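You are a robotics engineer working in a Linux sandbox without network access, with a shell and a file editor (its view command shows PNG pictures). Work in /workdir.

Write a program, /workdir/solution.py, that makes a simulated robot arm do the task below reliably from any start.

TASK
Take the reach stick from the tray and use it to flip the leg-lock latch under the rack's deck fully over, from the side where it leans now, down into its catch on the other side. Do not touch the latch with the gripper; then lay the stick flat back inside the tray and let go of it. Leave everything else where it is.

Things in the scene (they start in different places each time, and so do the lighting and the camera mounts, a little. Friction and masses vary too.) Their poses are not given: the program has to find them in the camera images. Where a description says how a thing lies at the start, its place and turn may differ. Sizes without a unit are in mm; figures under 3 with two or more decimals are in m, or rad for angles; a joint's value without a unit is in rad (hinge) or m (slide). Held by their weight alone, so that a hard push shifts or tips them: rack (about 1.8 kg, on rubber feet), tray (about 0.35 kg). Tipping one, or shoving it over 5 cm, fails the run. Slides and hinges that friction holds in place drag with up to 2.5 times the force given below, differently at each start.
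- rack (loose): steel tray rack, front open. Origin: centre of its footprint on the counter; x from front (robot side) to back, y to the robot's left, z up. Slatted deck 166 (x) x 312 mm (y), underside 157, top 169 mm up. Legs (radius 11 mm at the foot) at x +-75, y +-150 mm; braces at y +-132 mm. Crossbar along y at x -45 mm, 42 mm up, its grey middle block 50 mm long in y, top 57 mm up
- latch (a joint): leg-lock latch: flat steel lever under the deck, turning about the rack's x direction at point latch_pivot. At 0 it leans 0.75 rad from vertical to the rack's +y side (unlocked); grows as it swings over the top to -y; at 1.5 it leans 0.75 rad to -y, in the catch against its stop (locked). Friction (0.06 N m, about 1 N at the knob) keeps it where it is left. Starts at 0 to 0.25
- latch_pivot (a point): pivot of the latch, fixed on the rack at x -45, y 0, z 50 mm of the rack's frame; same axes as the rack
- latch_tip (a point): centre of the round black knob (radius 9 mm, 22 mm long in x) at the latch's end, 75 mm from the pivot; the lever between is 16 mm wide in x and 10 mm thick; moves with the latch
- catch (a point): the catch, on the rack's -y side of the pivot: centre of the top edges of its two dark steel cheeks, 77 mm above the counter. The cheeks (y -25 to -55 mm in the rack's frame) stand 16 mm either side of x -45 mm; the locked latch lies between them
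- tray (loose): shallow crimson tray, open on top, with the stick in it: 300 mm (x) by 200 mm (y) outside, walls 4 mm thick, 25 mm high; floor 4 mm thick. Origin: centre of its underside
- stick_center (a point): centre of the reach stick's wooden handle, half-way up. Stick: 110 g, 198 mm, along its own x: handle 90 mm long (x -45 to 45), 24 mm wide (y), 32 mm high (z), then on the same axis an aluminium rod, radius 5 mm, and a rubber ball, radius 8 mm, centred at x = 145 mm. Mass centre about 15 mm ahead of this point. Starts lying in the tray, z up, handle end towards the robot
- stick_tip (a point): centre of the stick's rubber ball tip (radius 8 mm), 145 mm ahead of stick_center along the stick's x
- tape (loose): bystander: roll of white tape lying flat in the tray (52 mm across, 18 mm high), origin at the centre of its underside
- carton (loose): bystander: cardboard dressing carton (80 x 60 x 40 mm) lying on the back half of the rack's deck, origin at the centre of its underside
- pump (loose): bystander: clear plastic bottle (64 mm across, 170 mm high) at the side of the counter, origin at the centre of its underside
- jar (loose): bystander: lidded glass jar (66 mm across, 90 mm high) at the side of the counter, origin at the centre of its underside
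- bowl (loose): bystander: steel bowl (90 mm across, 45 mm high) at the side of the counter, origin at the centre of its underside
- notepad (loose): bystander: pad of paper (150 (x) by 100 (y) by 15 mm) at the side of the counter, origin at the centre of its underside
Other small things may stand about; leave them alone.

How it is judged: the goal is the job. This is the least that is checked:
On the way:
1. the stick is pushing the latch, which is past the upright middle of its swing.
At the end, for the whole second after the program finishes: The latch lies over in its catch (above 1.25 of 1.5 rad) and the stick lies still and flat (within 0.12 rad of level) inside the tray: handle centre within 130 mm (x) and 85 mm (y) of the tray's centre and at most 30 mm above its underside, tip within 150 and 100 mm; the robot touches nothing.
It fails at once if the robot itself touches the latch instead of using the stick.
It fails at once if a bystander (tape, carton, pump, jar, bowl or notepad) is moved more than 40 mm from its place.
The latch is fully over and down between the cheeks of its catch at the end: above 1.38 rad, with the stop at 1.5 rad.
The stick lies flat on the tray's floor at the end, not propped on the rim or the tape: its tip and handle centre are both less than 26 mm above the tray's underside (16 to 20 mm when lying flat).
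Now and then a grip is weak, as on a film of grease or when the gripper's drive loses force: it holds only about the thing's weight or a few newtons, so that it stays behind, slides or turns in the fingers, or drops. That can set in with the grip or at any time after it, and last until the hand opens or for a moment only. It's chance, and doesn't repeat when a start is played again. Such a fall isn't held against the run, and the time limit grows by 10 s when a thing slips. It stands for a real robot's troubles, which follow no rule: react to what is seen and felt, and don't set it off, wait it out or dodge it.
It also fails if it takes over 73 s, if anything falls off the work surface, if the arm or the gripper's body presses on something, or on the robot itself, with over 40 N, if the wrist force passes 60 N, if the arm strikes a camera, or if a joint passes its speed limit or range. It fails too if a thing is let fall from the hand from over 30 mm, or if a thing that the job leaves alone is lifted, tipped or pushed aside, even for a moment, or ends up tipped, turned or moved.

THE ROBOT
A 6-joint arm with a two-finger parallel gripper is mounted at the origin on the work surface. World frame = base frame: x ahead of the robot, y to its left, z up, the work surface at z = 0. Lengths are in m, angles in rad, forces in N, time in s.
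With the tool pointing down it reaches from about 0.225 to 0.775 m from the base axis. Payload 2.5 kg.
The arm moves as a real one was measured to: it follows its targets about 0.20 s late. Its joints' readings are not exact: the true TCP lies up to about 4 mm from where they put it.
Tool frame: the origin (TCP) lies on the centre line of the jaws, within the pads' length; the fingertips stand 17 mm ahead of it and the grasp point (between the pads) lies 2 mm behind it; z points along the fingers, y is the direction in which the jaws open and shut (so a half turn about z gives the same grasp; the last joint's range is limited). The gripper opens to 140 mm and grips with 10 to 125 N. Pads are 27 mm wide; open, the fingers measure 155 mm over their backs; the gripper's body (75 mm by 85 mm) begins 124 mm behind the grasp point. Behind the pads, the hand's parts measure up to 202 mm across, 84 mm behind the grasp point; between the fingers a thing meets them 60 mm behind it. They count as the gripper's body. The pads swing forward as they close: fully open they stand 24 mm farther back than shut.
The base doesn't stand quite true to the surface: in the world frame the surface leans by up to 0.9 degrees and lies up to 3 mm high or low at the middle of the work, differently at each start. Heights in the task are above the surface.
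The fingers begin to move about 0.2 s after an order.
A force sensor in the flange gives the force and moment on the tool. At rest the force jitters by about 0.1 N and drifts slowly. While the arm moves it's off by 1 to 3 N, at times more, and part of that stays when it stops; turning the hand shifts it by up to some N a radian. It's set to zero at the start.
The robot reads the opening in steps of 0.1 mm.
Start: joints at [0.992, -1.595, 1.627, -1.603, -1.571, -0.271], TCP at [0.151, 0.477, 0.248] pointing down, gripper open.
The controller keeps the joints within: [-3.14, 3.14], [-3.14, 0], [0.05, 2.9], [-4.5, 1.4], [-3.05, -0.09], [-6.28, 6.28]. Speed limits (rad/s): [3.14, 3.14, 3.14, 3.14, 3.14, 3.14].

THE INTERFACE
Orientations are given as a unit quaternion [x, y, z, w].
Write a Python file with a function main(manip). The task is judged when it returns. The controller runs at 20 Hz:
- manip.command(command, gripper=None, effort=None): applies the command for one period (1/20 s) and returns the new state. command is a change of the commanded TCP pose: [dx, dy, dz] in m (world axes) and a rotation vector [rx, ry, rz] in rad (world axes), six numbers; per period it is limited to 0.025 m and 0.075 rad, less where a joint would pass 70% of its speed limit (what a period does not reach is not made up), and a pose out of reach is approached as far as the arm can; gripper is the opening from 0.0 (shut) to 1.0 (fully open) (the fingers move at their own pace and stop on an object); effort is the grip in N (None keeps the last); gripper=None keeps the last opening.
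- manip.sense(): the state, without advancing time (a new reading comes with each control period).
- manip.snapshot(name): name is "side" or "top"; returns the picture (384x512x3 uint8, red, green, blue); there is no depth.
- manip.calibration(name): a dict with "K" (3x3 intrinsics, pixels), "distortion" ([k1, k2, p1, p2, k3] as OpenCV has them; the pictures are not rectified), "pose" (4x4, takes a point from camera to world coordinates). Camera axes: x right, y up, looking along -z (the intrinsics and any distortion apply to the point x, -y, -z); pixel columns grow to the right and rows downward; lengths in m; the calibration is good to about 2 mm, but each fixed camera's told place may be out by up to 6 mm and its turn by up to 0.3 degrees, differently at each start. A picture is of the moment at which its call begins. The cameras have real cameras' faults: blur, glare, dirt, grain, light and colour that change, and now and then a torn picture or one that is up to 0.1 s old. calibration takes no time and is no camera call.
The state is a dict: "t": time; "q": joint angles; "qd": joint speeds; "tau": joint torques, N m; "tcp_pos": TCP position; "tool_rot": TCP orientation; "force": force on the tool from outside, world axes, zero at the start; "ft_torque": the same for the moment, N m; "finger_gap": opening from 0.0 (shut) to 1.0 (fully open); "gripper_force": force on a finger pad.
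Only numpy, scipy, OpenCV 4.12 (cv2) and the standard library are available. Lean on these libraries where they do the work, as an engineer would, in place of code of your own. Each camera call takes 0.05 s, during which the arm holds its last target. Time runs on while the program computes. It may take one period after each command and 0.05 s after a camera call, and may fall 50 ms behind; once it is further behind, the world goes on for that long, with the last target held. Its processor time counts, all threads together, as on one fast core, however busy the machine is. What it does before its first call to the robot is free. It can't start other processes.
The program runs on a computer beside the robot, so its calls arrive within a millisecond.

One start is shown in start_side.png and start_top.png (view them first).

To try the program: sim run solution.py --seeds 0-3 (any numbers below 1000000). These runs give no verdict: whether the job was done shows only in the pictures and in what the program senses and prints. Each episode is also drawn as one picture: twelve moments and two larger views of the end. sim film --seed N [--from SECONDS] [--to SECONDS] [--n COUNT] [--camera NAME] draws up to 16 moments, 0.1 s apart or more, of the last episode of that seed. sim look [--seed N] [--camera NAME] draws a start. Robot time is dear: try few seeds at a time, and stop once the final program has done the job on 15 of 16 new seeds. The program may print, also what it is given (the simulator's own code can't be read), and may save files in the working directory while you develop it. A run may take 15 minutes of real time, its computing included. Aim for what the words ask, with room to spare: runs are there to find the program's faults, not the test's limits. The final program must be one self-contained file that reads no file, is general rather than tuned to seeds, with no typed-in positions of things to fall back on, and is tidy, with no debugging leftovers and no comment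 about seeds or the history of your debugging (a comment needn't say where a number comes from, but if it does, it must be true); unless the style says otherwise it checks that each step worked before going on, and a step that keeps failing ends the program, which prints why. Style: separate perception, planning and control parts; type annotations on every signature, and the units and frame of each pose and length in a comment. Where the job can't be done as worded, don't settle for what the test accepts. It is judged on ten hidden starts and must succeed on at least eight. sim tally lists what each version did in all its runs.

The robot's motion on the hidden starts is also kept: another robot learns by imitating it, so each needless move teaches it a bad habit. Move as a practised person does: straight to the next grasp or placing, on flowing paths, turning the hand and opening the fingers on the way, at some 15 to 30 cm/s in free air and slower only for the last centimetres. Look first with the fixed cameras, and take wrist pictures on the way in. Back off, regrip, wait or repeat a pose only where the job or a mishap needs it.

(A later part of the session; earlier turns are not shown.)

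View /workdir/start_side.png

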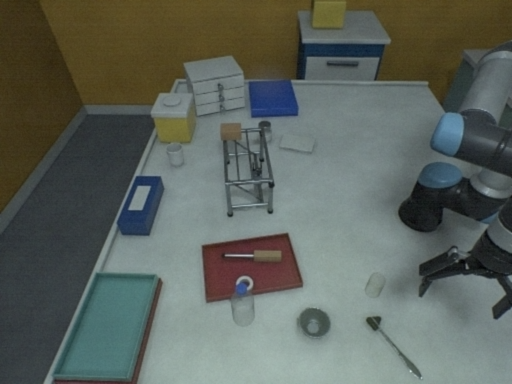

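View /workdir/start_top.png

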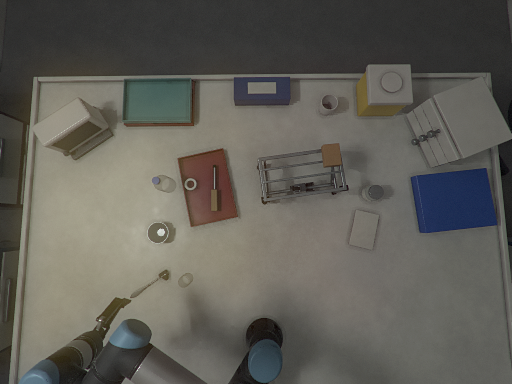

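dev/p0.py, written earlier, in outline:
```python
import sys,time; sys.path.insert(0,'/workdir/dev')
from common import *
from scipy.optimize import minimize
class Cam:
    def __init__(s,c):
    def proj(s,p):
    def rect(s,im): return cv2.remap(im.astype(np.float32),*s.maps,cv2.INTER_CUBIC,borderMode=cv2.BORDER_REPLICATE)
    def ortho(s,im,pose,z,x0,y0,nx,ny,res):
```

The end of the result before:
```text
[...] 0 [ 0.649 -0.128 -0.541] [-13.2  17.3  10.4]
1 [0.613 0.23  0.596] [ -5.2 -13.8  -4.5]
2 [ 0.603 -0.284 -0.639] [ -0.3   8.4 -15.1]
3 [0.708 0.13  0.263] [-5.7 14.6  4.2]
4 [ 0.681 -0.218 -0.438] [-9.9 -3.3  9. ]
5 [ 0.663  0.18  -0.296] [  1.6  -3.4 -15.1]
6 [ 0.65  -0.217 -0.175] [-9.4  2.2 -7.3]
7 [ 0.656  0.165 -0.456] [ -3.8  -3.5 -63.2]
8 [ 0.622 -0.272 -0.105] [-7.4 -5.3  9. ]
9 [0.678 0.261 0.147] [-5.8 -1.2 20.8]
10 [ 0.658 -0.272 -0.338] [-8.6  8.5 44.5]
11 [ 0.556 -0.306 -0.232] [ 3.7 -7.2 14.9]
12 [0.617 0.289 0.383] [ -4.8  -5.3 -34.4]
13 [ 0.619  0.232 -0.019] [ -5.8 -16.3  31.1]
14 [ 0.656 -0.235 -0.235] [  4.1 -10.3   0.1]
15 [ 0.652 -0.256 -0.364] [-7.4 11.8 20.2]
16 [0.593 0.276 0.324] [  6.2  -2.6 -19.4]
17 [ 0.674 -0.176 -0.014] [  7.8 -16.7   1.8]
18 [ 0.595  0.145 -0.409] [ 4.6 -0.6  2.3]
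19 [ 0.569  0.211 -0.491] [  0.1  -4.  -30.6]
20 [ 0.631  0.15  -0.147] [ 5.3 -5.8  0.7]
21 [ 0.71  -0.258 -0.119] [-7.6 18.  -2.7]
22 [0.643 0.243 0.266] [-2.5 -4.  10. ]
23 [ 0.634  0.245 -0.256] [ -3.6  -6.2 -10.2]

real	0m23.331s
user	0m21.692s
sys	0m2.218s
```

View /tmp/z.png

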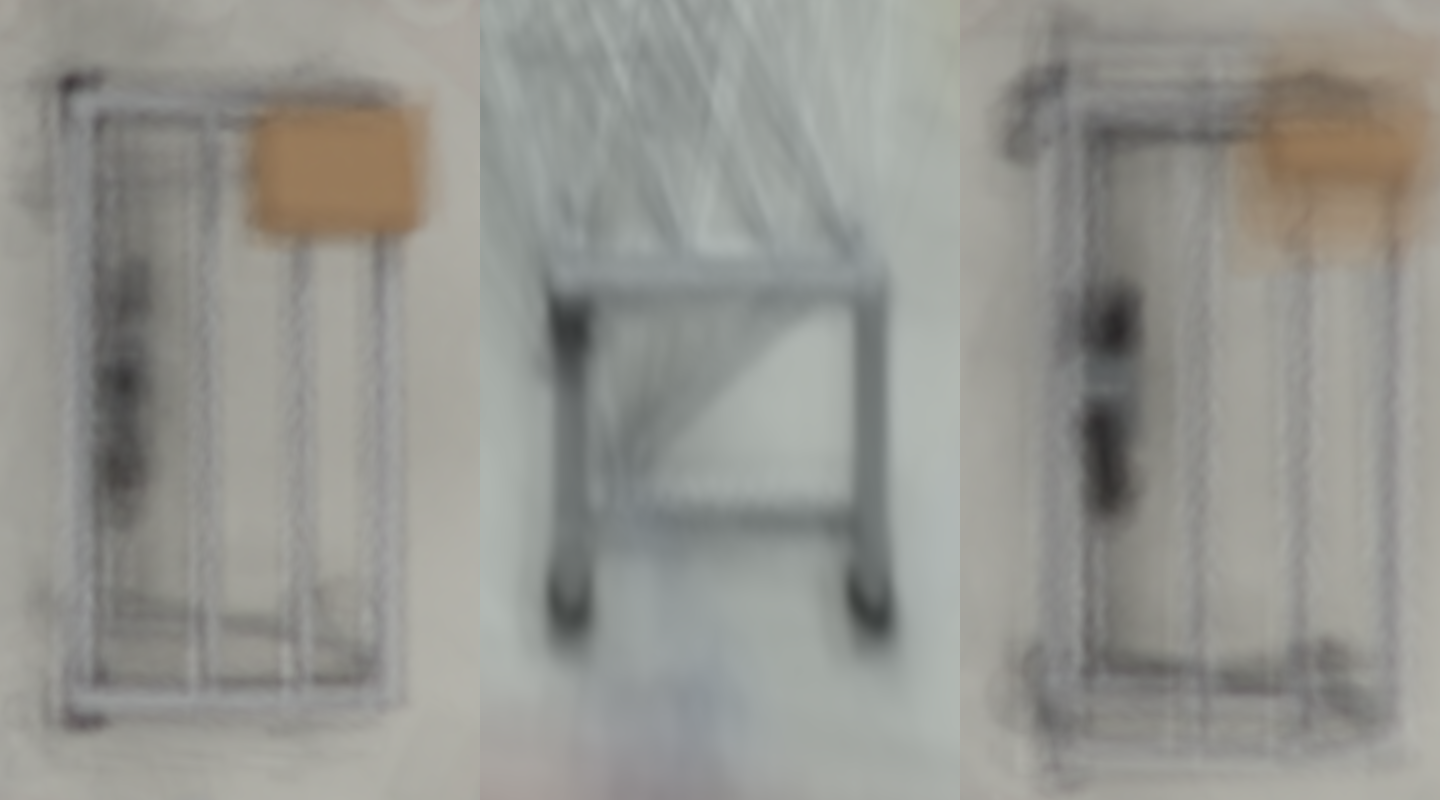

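```bash
cd /workdir; cat > dev/p2.py <<'E'
from p0 import *
from scipy.optimize import differential_evolution as de
co=pickle.load(open('/tmp/coarse.pkl','rb'))
def bars(m):
    B=[]
    for x in(-1,1):
        B.append(((x*m['rx'],-.14,.163),(x*m['rx'],.14,.163),m['rw'],.006))
        B.append(((x*m['sx'],-.14,m['sz']),(x*m['sx'],.14,m['sz']),m['sw'],m['sh']))
        B.append(((-.065,x*m['ey'],.163),(.065,x*m['ey'],.163),m['ew'],.006))
        B.append(((-.06,x*.15,m['lz']),(.06,x*.15,m['lz']),m['lr'],None))
        for y in(-1,1): B.append(((x*.075,y*.15,.02),(x*.075,y*.15,.14),m['leg'],None))
    B.append(((-.045,-.125,.042),(-.045,.125,.042),m['cr'],None))
    return B
M=dict(rx=.075,rw=.008,sx=.025,sz=.165,sw=.004,sh=.004,ey=.15,ew=.006,lz=.036,lr=.005,leg=.009,cr=.005)
def mats(p):
    p=np.atleast_2d(p); T=np.tile(np.eye(4),(len(p),1,1)); c,s=np.cos(p[:,2]),np.sin(p[:,2])
    T[:,0,0]=T[:,1,1]=c;T[:,1,0]=s;T[:,0,1]=-s;T[:,:2,3]=p[:,:2]; return T
def samp(cam,g,T,pts):
    H=(cam.P@T).astype(np.float32); h=H[:,:,:3]@pts.T.astype(np.float32)+H[:,:,3:]
    return cv2.remap(g,h[:,0]/h[:,2],h[:,1]/h[:,2],cv2.INTER_LINEAR,borderMode=cv2.BORDER_REPLICATE)
def probes(m,eye,dl=.002):
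    I=[];O=[]
    for a,b,w,h in bars(m):
        a=np.array(a);b=np.array(b);L=np.linalg.norm(b-a);t=(b-a)/L
        n=max(1,round(L/.045))*4
        P=a+np.outer((np.arange(n)+.5)/n,b-a)
        N=np.cross(t,eye-P);N/=np.linalg.norm(N,axis=1,keepdims=True)
        r=w if h is None else (w*np.hypot(N[:,0],N[:,1])+h*abs(N[:,2]))[:,None]
        I.append(np.stack([P-N*(r+dl),P-N*(r-dl),P+N*(r-dl),P+N*(r+dl)]))
    return np.concatenate(I,1).reshape(-1,3)
def score(cam,g,pr,p,mode):
    v=samp(cam,g,mats(p),pr); v=v.reshape(len(v),4,-1,4).mean(3)
    a=(v[:,1]-v[:,0])/.05;b=(v[:,2]-v[:,3])/.05
    if mode==0: return (np.log1p(a*a)+np.log1p(b*b)).mean(1)
    if mode==1: return np.arcsinh(a*b).mean(1)
    if mode==2: return np.log1p(np.abs(a*b)).mean(1)
def eye_in(cam,p):
    c,s=np.cos(p[2]),np.sin(p[2]); return (cam.eye-[p[0],p[1],0])@np.array([[c,-s,0],[s,c,0],[0,0,1]])
def search(f,p,span,n=300,it=8,seed=0):
    r=np.random.default_rng(seed); X=p+(r.random((n*5,len(p)))*2-1)*span; S=f(X)
    for i in range(it):
        k=np.argsort(-S)[:max(3,20-3*i)]; X,S=X[k],S[k]
        Y=X[r.integers(len(X),size=n)]+r.normal(size=(n,len(p)))*np.array(span)*.12*.65**i
        X=np.vstack([X,Y]);S=np.r_[S,f(Y)]
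    return X[np.argmax(S)]
def redness(im): return ((im[...,0]-im[...,1])/(im[...,0]+im[...,1]+10)).astype(np.float32)
def trayprobes(eye):
    I=[];O=[]
    for ax,h,l in((0,.15,.1),(1,.1,.15)):
        for sg in(-1,1):
            P=np.zeros((24,3));P[:,ax]=sg*h;P[:,1-ax]=np.linspace(-l+.02,l-.02,24);P[:,2]=0 if sg*eye[ax]>h else .025
            n=np.zeros(3);n[ax]=sg*.004; I.append(P-n);O.append(P+n)
    return np.vstack(I+O)
if __name__=='__main__':
  res=[];acc=[];acc2=[]
  for s in range(24):
    d=load(s); row=[]; tr=[]
    for n in('top','side'):
        cam=Cam(d['cal'][n]); im=np.maximum(cam.rect(np.mean(d[n],0)),0); g=cv2.GaussianBlur(np.log(im.mean(2)+10),(0,0),.5)
        p=np.array(co[s]); pr=probes(M,eye_in(cam,p))
        row.append([search(lambda X:score(cam,g,pr,X,m),p,[.025,.03,.06]) for m in range(3)])
        r=redness(im)
        if n=='top':
            o=cam.ortho(r,(0,0,0),.02,.2,-.6,250,400,.003); nn,l,st,_=cv2.connectedComponentsWithStats((o>.2).astype(np.uint8)); k=1+np.argmax(st[1:,4])
            (cx,cy),(w,h),a=cv2.minAreaRect(cv2.findNonZero((l==k).astype(np.uint8))); a=np.radians(a+(90 if w<h else 0)); a=(a+np.pi/2)%np.pi-np.pi/2
            tp=np.array([.2+cx*.003,-.6+cy*.003,a])
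            acc.append(cam.ortho(im/np.percentile(im,70)*170,row[0][1],.166,-.12,-.2,480,800,.0005))
            acc2.append(cam.ortho(im/np.percentile(im,70)*170,row[0][0],.166,-.12,-.2,480,800,.0005))
        pt=trayprobes(eye_in(cam,tp)); r2=(im[...,0]-im[...,1]).astype(np.float32)
        def f(X):
            v=samp(cam,r2,mats(X),pt); return (v[:,:96]-v[:,96:]).mean(1)
        tr.append(search(f,tp,[.025,.03,.06]))
    row=np.array(row); res.append(np.vstack([row[1]-row[0],tr[1]-tr[0]]))
    print(s,*np.round(res[-1]*1000).astype(int),'top modes',*np.round((row[0,1:]-row[0,0])*1000).astype(int))
  res=np.array(res)*1000; print(res.mean(0),res.std(0),(res[:,:3]-res[:,3:]).std(0))
  cv2.imwrite('/tmp/z.png',np.clip(np.hstack([np.mean(acc,0),np.mean(acc2,0)])[:,:,::-1],0,255).astype(np.uint8))
E
cd dev; time python3 p2.py
```

View /tmp/z.png

```text
0 [ 0 22 22] [ -4   8 -81] [ 1 22 12] [-9 -5  6] top modes [ 8 10 70] [-1 -1  7]
1 [ -6 -16  -8] [ -7 -17  -9] [ -6 -16  -5] [ 7 -8  4] top modes [ 1 -2  2] [ 0  0 -5]
2 [  6  21 -20] [ -8   9 -29] [ 5 21  4] [ 2  3 -4] top modes [12 15 -7] [  0   1 -15]
3 [-6 14  4] [-3  2 -2] [-6 14  4] [ -1   1 -18] top modes [ 0  2 -5] [0 0 1]
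4 [ 1 -2  5] [-2 -7 -9] [ 2 -2  8] [-1 -6 15] top modes [ 3  4 13] [ 0  0 -2]
5 [-12   4  10] [ -2   0 -48] [-3  0 13] [ 4 10 23] top modes [-3  2  9] [0 0 7]
6 [-10  -4  -5] [ 0 -1 38] [-10  -2  -6] [ 2  1 -1] top modes [-11   2 -43] [ 0 -1  0]
7 [ -9   4 -43] [  1  -2 -84] [ -1  -6 -68] [-2  7  3] top modes [-4  0 31] [-1  0 18]
8 [  0 -17  52] [ -5 -27 -20] [-8 -7  9] [-3 -4  4] top modes [-3 13 43] [0 1 4]
9 [-7 -2 12] [-15  15 -59] [-7 -2 13] [-5 13  0] top modes [ 7 -5 77] [ 0 -1 -1]
10 [-3  8  2] [-9  6 72] [-4  8  4] [-2  6 12] top modes [  5   1 -68] [0 0 1]
11 [ 3 -9 12] [ 13 -10  20] [  3 -10  12] [13 -2  4] top modes [-10   3 -13] [0 1 0]
12 [  6 -12  -4] [25 -1  8] [ -5  -6 -37] [ 2 -6  1] top modes [-20 -12  -1] [-1 -2 42]
13 [-18 -16  36] [-5 -8 39] [-19 -19 -32] [-12  -8  32] top modes [-7  1 55] [ 0  3 65]
14 [  5 -12   7] [-3 -3 40] [  2 -16   7] [ 5 -6 -4] top modes [  6   0 -22] [  2   0 -11]
15 [-5 -2 26] [ 5 17 38] [-5 10 19] [-3  1  7] top modes [ -5 -11  29] [ 0  0 -1]
16 [ 6 -6 -9] [-1 20 41] [  6  -1 -33] [  9  -5 -15] top modes [ 10  -1 -57] [ 0 -1 16]
17 [  8 -19   9] [  5 -13   1] [  8 -19   7] [  6 -13   4] top modes [ 0 -1  7] [0 0 2]
18 [ -2   3 -15] [ -7 -17   7] [  0   1 -27] [ 0  5 17] top modes [  6  18 -16] [0 0 0]
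19 [ -2 -13  25] [ -4 -33 -15] [  0 -14  13] [-3 -1 29] top modes [ 9 16 38] [0 0 1]
20 [ 4 -5 17] [  1   0 -24] [ 5 -7 -2] [8 1 7] top modes [ 5 -2 57] [-1  2 20]
21 [-20  11   8] [-15  11  65] [-20  11  23] [-11  -5  13] top modes [  0  -1 -14] [  1   1 -10]
22 [ 0 -4 18] [-5 -3  0] [-1 -4 23] [-2  4  4] top modes [5 0 9] [ 0  1 -5]
23 [ -3  -3 -11] [-4  8 26] [ -4  -3 -26] [1 0 1] top modes [ -1  -9 -41] [0 0 0]
[[-2.65359041 -2.26411492  6.23631957]
 [-2.06508578 -1.87884516  0.58690532]
 [-2.67735192 -1.94379924 -2.63577211]
 [ 0.28285491 -0.61183583  6.01098623]] [[ 7.27722438 11.21352601 19.17943382]
 [ 8.2208855  12.90889186 40.74391586]
 [ 6.92734449 11.29590239 22.22081735]
 [ 6.01135286  6.11820444 11.43812818]] [[ 5.84062379 10.16987099 18.42163384]
 [ 7.55733167 12.7263557  42.27412431]
 [ 5.41238732 10.85117402 23.96475225]]

real	0m15.584s
user	0m13.890s
sys	0m2.273s
```

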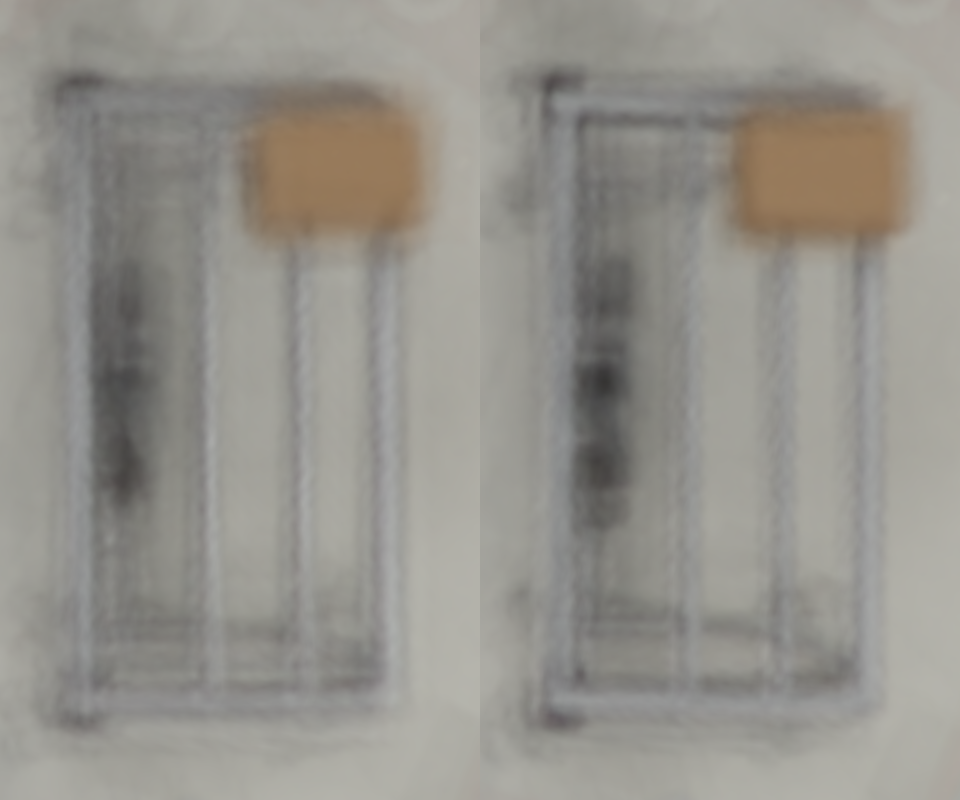

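```bash
cd /workdir/dev; cat > v2.py <<'E'
from p2 import *
t=[]
for s in (0,2,13,21):
    d=load(s)
    for n in('top','side'):
        cam=Cam(d['cal'][n]); im=np.maximum(cam.rect(np.mean(d[n],0)),0); g=cv2.GaussianBlur(np.log(im.mean(2)+10),(0,0),.5)
        p=np.array(co[s]); pr=probes(M,eye_in(cam,p))
        q=search(lambda X:score(cam,g,pr,X,0),p,[.025,.03,.06]); T=mats(q)[0]
        c=cam.proj(T[:3,:3]@[0,0,.09]+T[:3,3]); o=(c-[52,52]).astype(int); Z=6
        v=cv2.resize(np.clip(im[o[1]:o[1]+104,o[0]:o[0]+104,::-1]/np.percentile(im,70)*170,0,255).astype(np.uint8),None,fx=Z,fy=Z,interpolation=cv2.INTER_CUBIC)
        for a,b,_,_ in bars(M):
            u=(cam.proj(np.array([a,b])@T[:3,:3].T+T[:3,3])-o+.5)*Z-.5
            cv2.line(v,tuple(u[0].round().astype(int)),tuple(u[1].round().astype(int)),(0,255,0),1)
        t.append(v)
cv2.imwrite('/tmp/z.png',np.vstack([np.hstack(t[0:6:2]),np.hstack(t[1:6:2])]))
E
python3 v2.py
```

View /tmp/z.png

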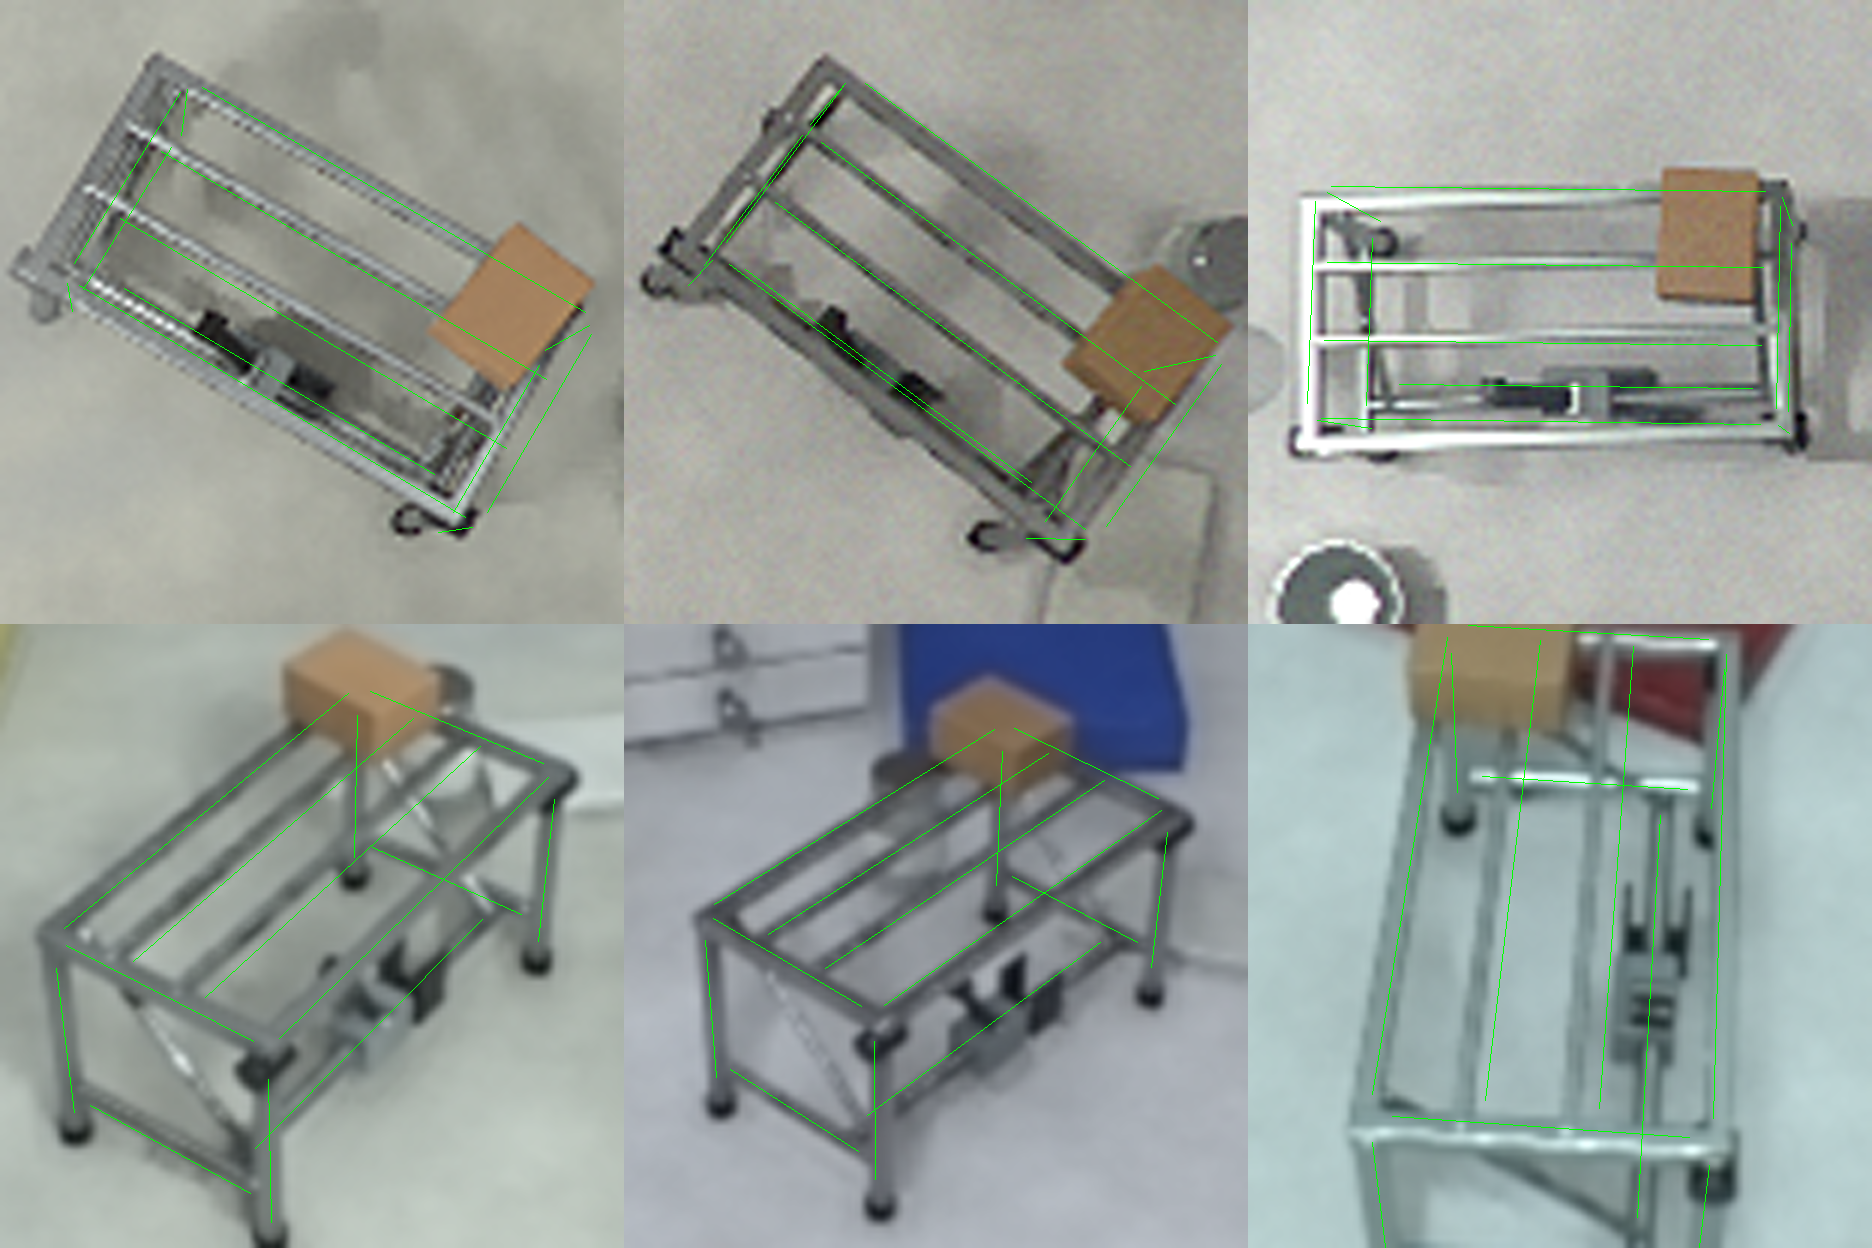

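```bash
cd /workdir/dev; python3 - <<'E'
s=open('p2.py').read()
s=s.replace("((x*m['sx'],-.14,m['sz']),(x*m['sx'],.14,m['sz'])","((m['s1' if x<0 else 's2'],-.14,m['sz']),(m['s1' if x<0 else 's2'],.14,m['sz'])").replace("sx=.025","s1=-.011,s2=.034")
open('p2.py','w').write(s)
E
cat > p3.py <<'E'
from p2 import *
data=[]
for s in range(24):
    d=load(s)
    for n in('top','side'):
        cam=Cam(d['cal'][n]); im=np.maximum(cam.rect(np.mean(d[n],0)),0); g=cv2.GaussianBlur(np.log(im.mean(2)+10),(0,0),.5)
        data.append([s,n,cam,g,np.array(co[s]),im])
for it in range(2):
  for e in data:
    pr=probes(M,eye_in(e[2],e[4])); e[4]=search(lambda X:score(e[2],e[3],pr,X,0),np.array(co[e[0]]),[.03,.03,.06])
  for k in M:
    vs=M[k]+np.arange(-5,6)*(.0005 if k!='lz' else .002); row=[]
    for cn in('top','side'):
      row.append([np.mean([score(e[2],e[3],probes({**M,k:v},eye_in(e[2],e[4])),e[4],0) for e in data if e[1]==cn]) for v in vs])
    print(k,[round(float(vs[np.argmax(r)]),4) for r in row],end='; '); M[k]=vs[np.argmax(np.sum(row,0))]
  print()
A=np.mean([e[2].ortho(e[5]/np.percentile(e[5],70)*170,e[4],.166,-.12,-.2,480,800,.0005) for e in data if e[1]=='top'],0)
def plane(e,o,u,v,nx,ny):
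    G=np.array(o)+np.arange(nx)[None,:,None]*np.array(u)+np.arange(ny)[:,None,None]*np.array(v); T=mats(e[4])[0]
    uv=e[2].proj(G@T[:3,:3].T+T[:3,3]).astype(np.float32); return cv2.remap(e[5]/np.percentile(e[5],70)*170,uv,None,cv2.INTER_CUBIC)
B=np.mean([plane(e,(-.12,.15,.3),(.0005,0,0),(0,0,-.0005),480,800) for e in data if e[1]=='side'],0)
C=np.mean([e[2].ortho(e[5]/np.percentile(e[5],70)*170,e[4],.07,-.12,-.2,480,800,.0005) for e in data if e[1]=='top'],0)
cv2.imwrite('/tmp/z.png',np.clip(np.hstack([A,B,C])[:,:,::-1],0,255).astype(np.uint8))
E
python3 p2.py; python3 p3.py
```

View /tmp/z.png

```text
0 [ 1 21 16] [ -3  10 -48] [ 1 22 13] [-9 -5  6] top modes [ 6 11 49] [-1 -1  4]
1 [ 6 -8 18] [-11  15  21] [ 5 -8 14] [ 7 -8  4] top modes [ 15 -20  -4] [1 0 4]
2 [10 22 -8] [-2  7 11] [ 10  24 -10] [ 2  3 -4] top modes [ 11  14 -20] [ 0  0 -2]
3 [-5 13 -2] [-4  4  2] [-5 13  0] [ -1   1 -18] top modes [ 0  1 -9] [0 0 0]
4 [-2 -7 11] [-11 -18   8] [ 1 -2  4] [-1 -6 15] top modes [9 9 9] [-3 -5  7]
5 [ 1 -1 12] [  -1   -1 -104] [ 1 -1  9] [ 4 10 23] top modes [ 2  2 86] [0 0 0]
6 [ 0 -1 -3] [ 3 -4  4] [ 0 -1 -1] [ 2  1 -1] top modes [-3  2 -9] [0 0 0]
7 [ 1  0 -8] [ 16   9 -22] [ 2  2 -5] [-2  7  3] top modes [-13  -7  -4] [-1 -2 -1]
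8 [-8 -5 15] [ -7 -16   4] [ 0 -6  1] [-3 -4  4] top modes [ 0  1 19] [-8  1 14]
9 [-6 -2 12] [-15  15 -61] [-6 -1 10] [-5 13  0] top modes [ 7 -4 77] [0 0 0]
10 [-4  6  3] [-7  7 -7] [-4  7  3] [-2  6 12] top modes [ 3 -1  9] [0 0 1]
11 [15  3 14] [  7  -8 -14] [11 -9 21] [13 -2  4] top modes [ 8 13 21] [ 4 15 -6]
12 [ 6 -7 25] [14 -4 -9] [ 6 -8 16] [ 2 -6  1] top modes [-8 -7  7] [0 1 8]
13 [-11 -14 -25] [-17  -9 -47] [-12 -14 -22] [-12  -8  32] top modes [ 5  4 27] [ 1  0 -5]
14 [10 -4  2] [ 16 -10  -8] [  8 -14  -2] [ 5 -6 -4] top modes [-7 14 15] [2 9 4]
15 [-9 10 -6] [ 6  6 -1] [-5 11 20] [-3  1  7] top modes [-14   1  -6] [ -3  -1 -25]
16 [  7  -5 -13] [  6 -17  24] [  6  -1 -28] [  9  -5 -15] top modes [ -1   8 -30] [ 0 -1 13]
17 [  8 -16  -1] [  6 -13   9] [  7 -18  -1] [  6 -13   4] top modes [ 1 -2 -5] [ 1  0 -2]
18 [ -1   2 -32] [  0  -5 -24] [ -1   1 -29] [ 0  5 17] top modes [  1   8 -43] [0 0 4]
19 [-2 -5 12] [ -7 -32 -26] [-2 -4  8] [-3 -1 29] top modes [ 9 16 18] [0 0 1]
20 [ 5 -1 -5] [ -1   0 -46] [  4  -3 -11] [8 1 7] top modes [ 6 -2 34] [1 1 5]
21 [-10   9   4] [-10   8   0] [-10   9   6] [-11  -5  13] top modes [ 0 -1  2] [ 1  0 -4]
22 [ 0 -4 17] [-5 -3 -2] [ 0 -4 14] [-2  4  4] top modes [ 5 -1 14] [1 1 2]
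23 [-5 -2 21] [-2 12 10] [-5 -3 14] [1 0 1] top modes [-4 -8 18] [0 0 0]
[[  0.34407492   0.22233798   3.26974244]
 [ -1.21517244  -1.99833944 -13.55534855]
 [  0.64074692  -0.40344915   1.82374419]
 [  0.28285491  -0.61183583   6.01098623]] [[ 6.76939038  9.36959146 13.99235734]
 [ 8.88790337 11.76314564 29.07478999]
 [ 5.9286064  10.2157614  13.63747769]
 [ 6.01135286  6.11820444 11.43812818]] [[ 3.97100446  9.27260954 18.9666924 ]
 [ 7.76170317 11.00811716 36.24092802]
 [ 3.76280242  9.77502677 17.8759264 ]]
rx [0.075, 0.077]; rw [0.007, 0.0055]; s1 [-0.0115, -0.012]; s2 [0.0345, 0.0345]; sz [0.164, 0.1635]; sw [0.0035, 0.0035]; sh [0.005, 0.004]; ey [0.15, 0.15]; ew [0.006, 0.006]; lz [0.036, 0.038]; lr [0.005, 0.004]; leg [0.009, 0.0075]; cr [0.0055, 0.0055]; 
rx [0.076, 0.0765]; rw [0.0055, 0.0055]; s1 [-0.0115, -0.012]; s2 [0.035, 0.0345]; sz [0.164, 0.164]; sw [0.0035, 0.0035]; sh [0.004, 0.004]; ey [0.15, 0.15]; ew [0.006, 0.006]; lz [0.038, 0.04]; lr [0.0045, 0.004]; leg [0.0085, 0.0075]; cr [0.0055, 0.0055];
```

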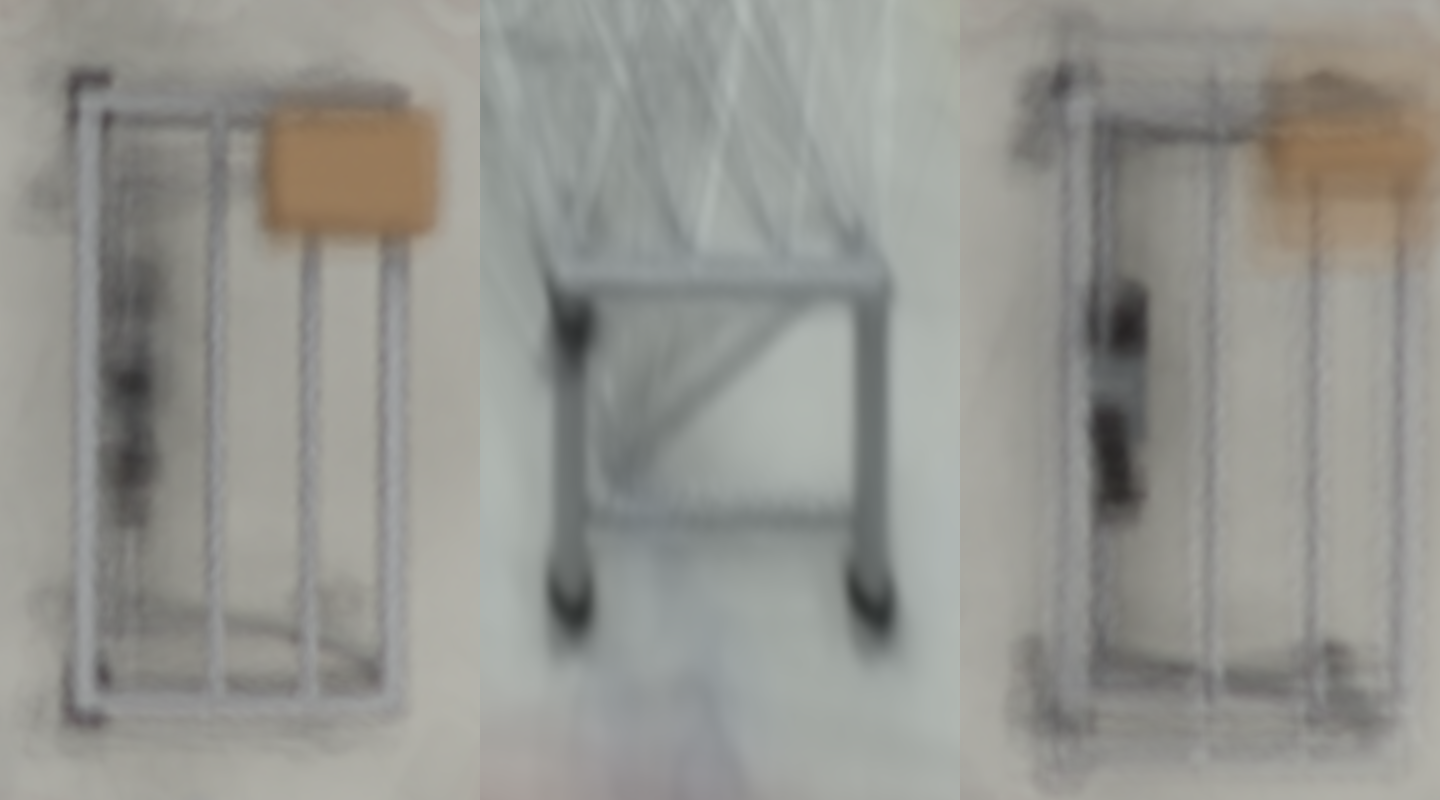

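```bash
cd /workdir/dev; python3 - <<'E'
import re
s=open('p2.py').read()
s=re.sub(r"M=dict.*","M=dict(rx=.077,rw=.006,s1=-.012,s2=.035,sz=.164,sw=.004,sh=.004,ey=.15,ew=.006,lz=.040,lr=.0045,leg=.008,cr=.0055,bx0=-.045,bx1=.05,br=.003)",s)
s=s.replace("        for y in(-1,1): B.app","        B.append(((m['bx0'],x*.132,.05),(m['bx1'],x*.132,.15),m['br'],None))\n        for y in(-1,1): B.app")
open('p2.py','w').write(s)
s=open('p3.py').read()
s=s.replace("if k!='lz'","if k not in('lz','bx0','bx1')").replace("range(2):\n  for e","range(3):\n  for e")
open('p3.py','w').write(s)
E
python3 p3.py; python3 p2.py; python3 v2.py
```

View /tmp/z.png

```text
rx [0.077, 0.077]; rw [0.0055, 0.0055]; s1 [-0.012, -0.012]; s2 [0.035, 0.035]; sz [0.1645, 0.1635]; sw [0.004, 0.004]; sh [0.004, 0.0035]; ey [0.15, 0.1495]; ew [0.0065, 0.0055]; lz [0.04, 0.04]; lr [0.005, 0.0045]; leg [0.008, 0.0075]; cr [0.006, 0.0055]; bx0 [-0.041, -0.043]; bx1 [0.048, 0.06]; br [0.003, 0.004]; 
rx [0.077, 0.077]; rw [0.0055, 0.0055]; s1 [-0.012, -0.012]; s2 [0.035, 0.035]; sz [0.164, 0.164]; sw [0.004, 0.004]; sh [0.0035, 0.0035]; ey [0.15, 0.15]; ew [0.006, 0.006]; lz [0.04, 0.04]; lr [0.007, 0.004]; leg [0.008, 0.0075]; cr [0.0065, 0.006]; bx0 [-0.041, -0.041]; bx1 [0.06, 0.06]; br [0.004, 0.004]; 
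rx [0.077, 0.077]; rw [0.0055, 0.0055]; s1 [-0.012, -0.012]; s2 [0.035, 0.035]; sz [0.164, 0.164]; sw [0.004, 0.004]; sh [0.0035, 0.0035]; ey [0.15, 0.15]; ew [0.006, 0.0055]; lz [0.04, 0.042]; lr [0.007, 0.004]; leg [0.008, 0.0075]; cr [0.0065, 0.006]; bx0 [-0.041, -0.041]; bx1 [0.06, 0.062]; br [0.004, 0.004]; 
0 [-7  2 28] [ 2 22 21] [ 3 23  9] [-9 -5  6] top modes [ -8 -20   1] [ -9 -20  20]
1 [ 5 -6 13] [  3 -10 -13] [  7 -10   3] [ 7 -8  4] top modes [ 2  0 21] [ 0  0 -1]
2 [1 9 5] [  2   8 -10] [ 1  9 10] [ 2  3 -4] top modes [-1  0 16] [-1  0 -5]
3 [-4 14 26] [-1  4 11] [-5 14 31] [ -1   1 -18] top modes [-1  0  6] [ 0  0 -3]
4 [-2 -7 12] [-12 -16  52] [-1 -7 14] [-1 -6 15] top modes [ 10   9 -36] [ 0  0 -1]
5 [0 1 1] [-3  5 22] [0 0 0] [ 4 10 23] top modes [  3  -2 -20] [0 0 0]
6 [ 0  1 -6] [-5  0 -3] [ 0  2 -3] [ 2  1 -1] top modes [5 1 0] [ 0 -1  3]
7 [ 1  1 -1] [  0   2 -17] [ 1  1 -9] [-2  7  3] top modes [ 2 -2 -3] [1 0 8]
8 [-3  8 23] [-7 -8 13] [-3 -1 19] [-3 -4  4] top modes [ 5  2 20] [ 0  0 -2]
9 [-6  6  3] [-10   0 -48] [-5  5  3] [-5 13  0] top modes [ 6  1 55] [ 0  1 -1]
10 [-1  8 13] [-7 10 66] [-2  9  9] [-2  6 12] top modes [  5  -2 -56] [ 0  0 -1]
11 [12 -4 10] [  8  -4 -12] [12 -6 18] [13 -2  4] top modes [ 5  0 24] [ 1  2 -6]
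12 [ 5 -8 12] [11 -1  2] [ 4 -8 19] [ 2 -6  1] top modes [-8 -7  0] [ 0  0 -1]
13 [-12 -13  -1] [-11  -5   0] [ -8 -14   5] [-12  -8  32] top modes [-2  0  1] [-4  1 -6]
14 [  7  -5 -11] [ 16  -4 -22] [ 8 -7 -9] [ 5 -6 -4] top modes [-10   3  10] [-1  0 -2]
15 [-6 14 15] [ 0 30 13] [-4 14 33] [-3  1  7] top modes [ -6 -13  13] [ -2   0 -19]
16 [ 7 -6 -3] [ 11 -19 -11] [ 6 -1 -6] [  9  -5 -15] top modes [-4 13 -4] [0 0 2]
17 [  8 -15   1] [  8 -10   7] [  9 -15   4] [  6 -13   4] top modes [ 1 -1 -6] [ 0  0 -1]
18 [  1   5 -16] [  2  -2 -24] [  1   5 -13] [ 0  5 17] top modes [ 2  7 -9] [ 0  0 -2]
19 [1 0 4] [ 1 -7 16] [ 5  4 11] [-3 -1 29] top modes [  0   0 -24] [-4 -4 -8]
20 [6 3 0] [16  7  8] [  5  -4 -11] [8 1 7] top modes [-10   1  -3] [0 1 2]
21 [-10  -2   3] [-10  12  -3] [-10  -1   0] [-11  -5  13] top modes [  0 -12   6] [0 0 1]
22 [ 0 -4 10] [-3 -1  5] [ 0 -3  9] [-2  4  4] top modes [ 3 -2  4] [0 0 0]
23 [-1  2  5] [-5  6 12] [-1  3  5] [1 0 1] top modes [ 2  2 -6] [0 0 1]
[[ 0.11006729  0.14075592  5.94846932]
 [ 0.29082717  0.83870329  3.50955468]
 [ 0.85651167  0.42350192  6.33333345]
 [ 0.28285491 -0.61183583  6.01098623]] [[ 5.86759972  7.37315664 10.39723358]
 [ 7.95053212 10.86348538 23.18723049]
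 [ 5.26874521  8.88962324 11.87992044]
 [ 6.01135286  6.11820444 11.43812818]] [[ 2.25013376  5.9600374  16.86561134]
 [ 5.75821854 10.60903464 22.59381554]
 [ 3.61549517  8.07672464 17.4590402 ]]
```

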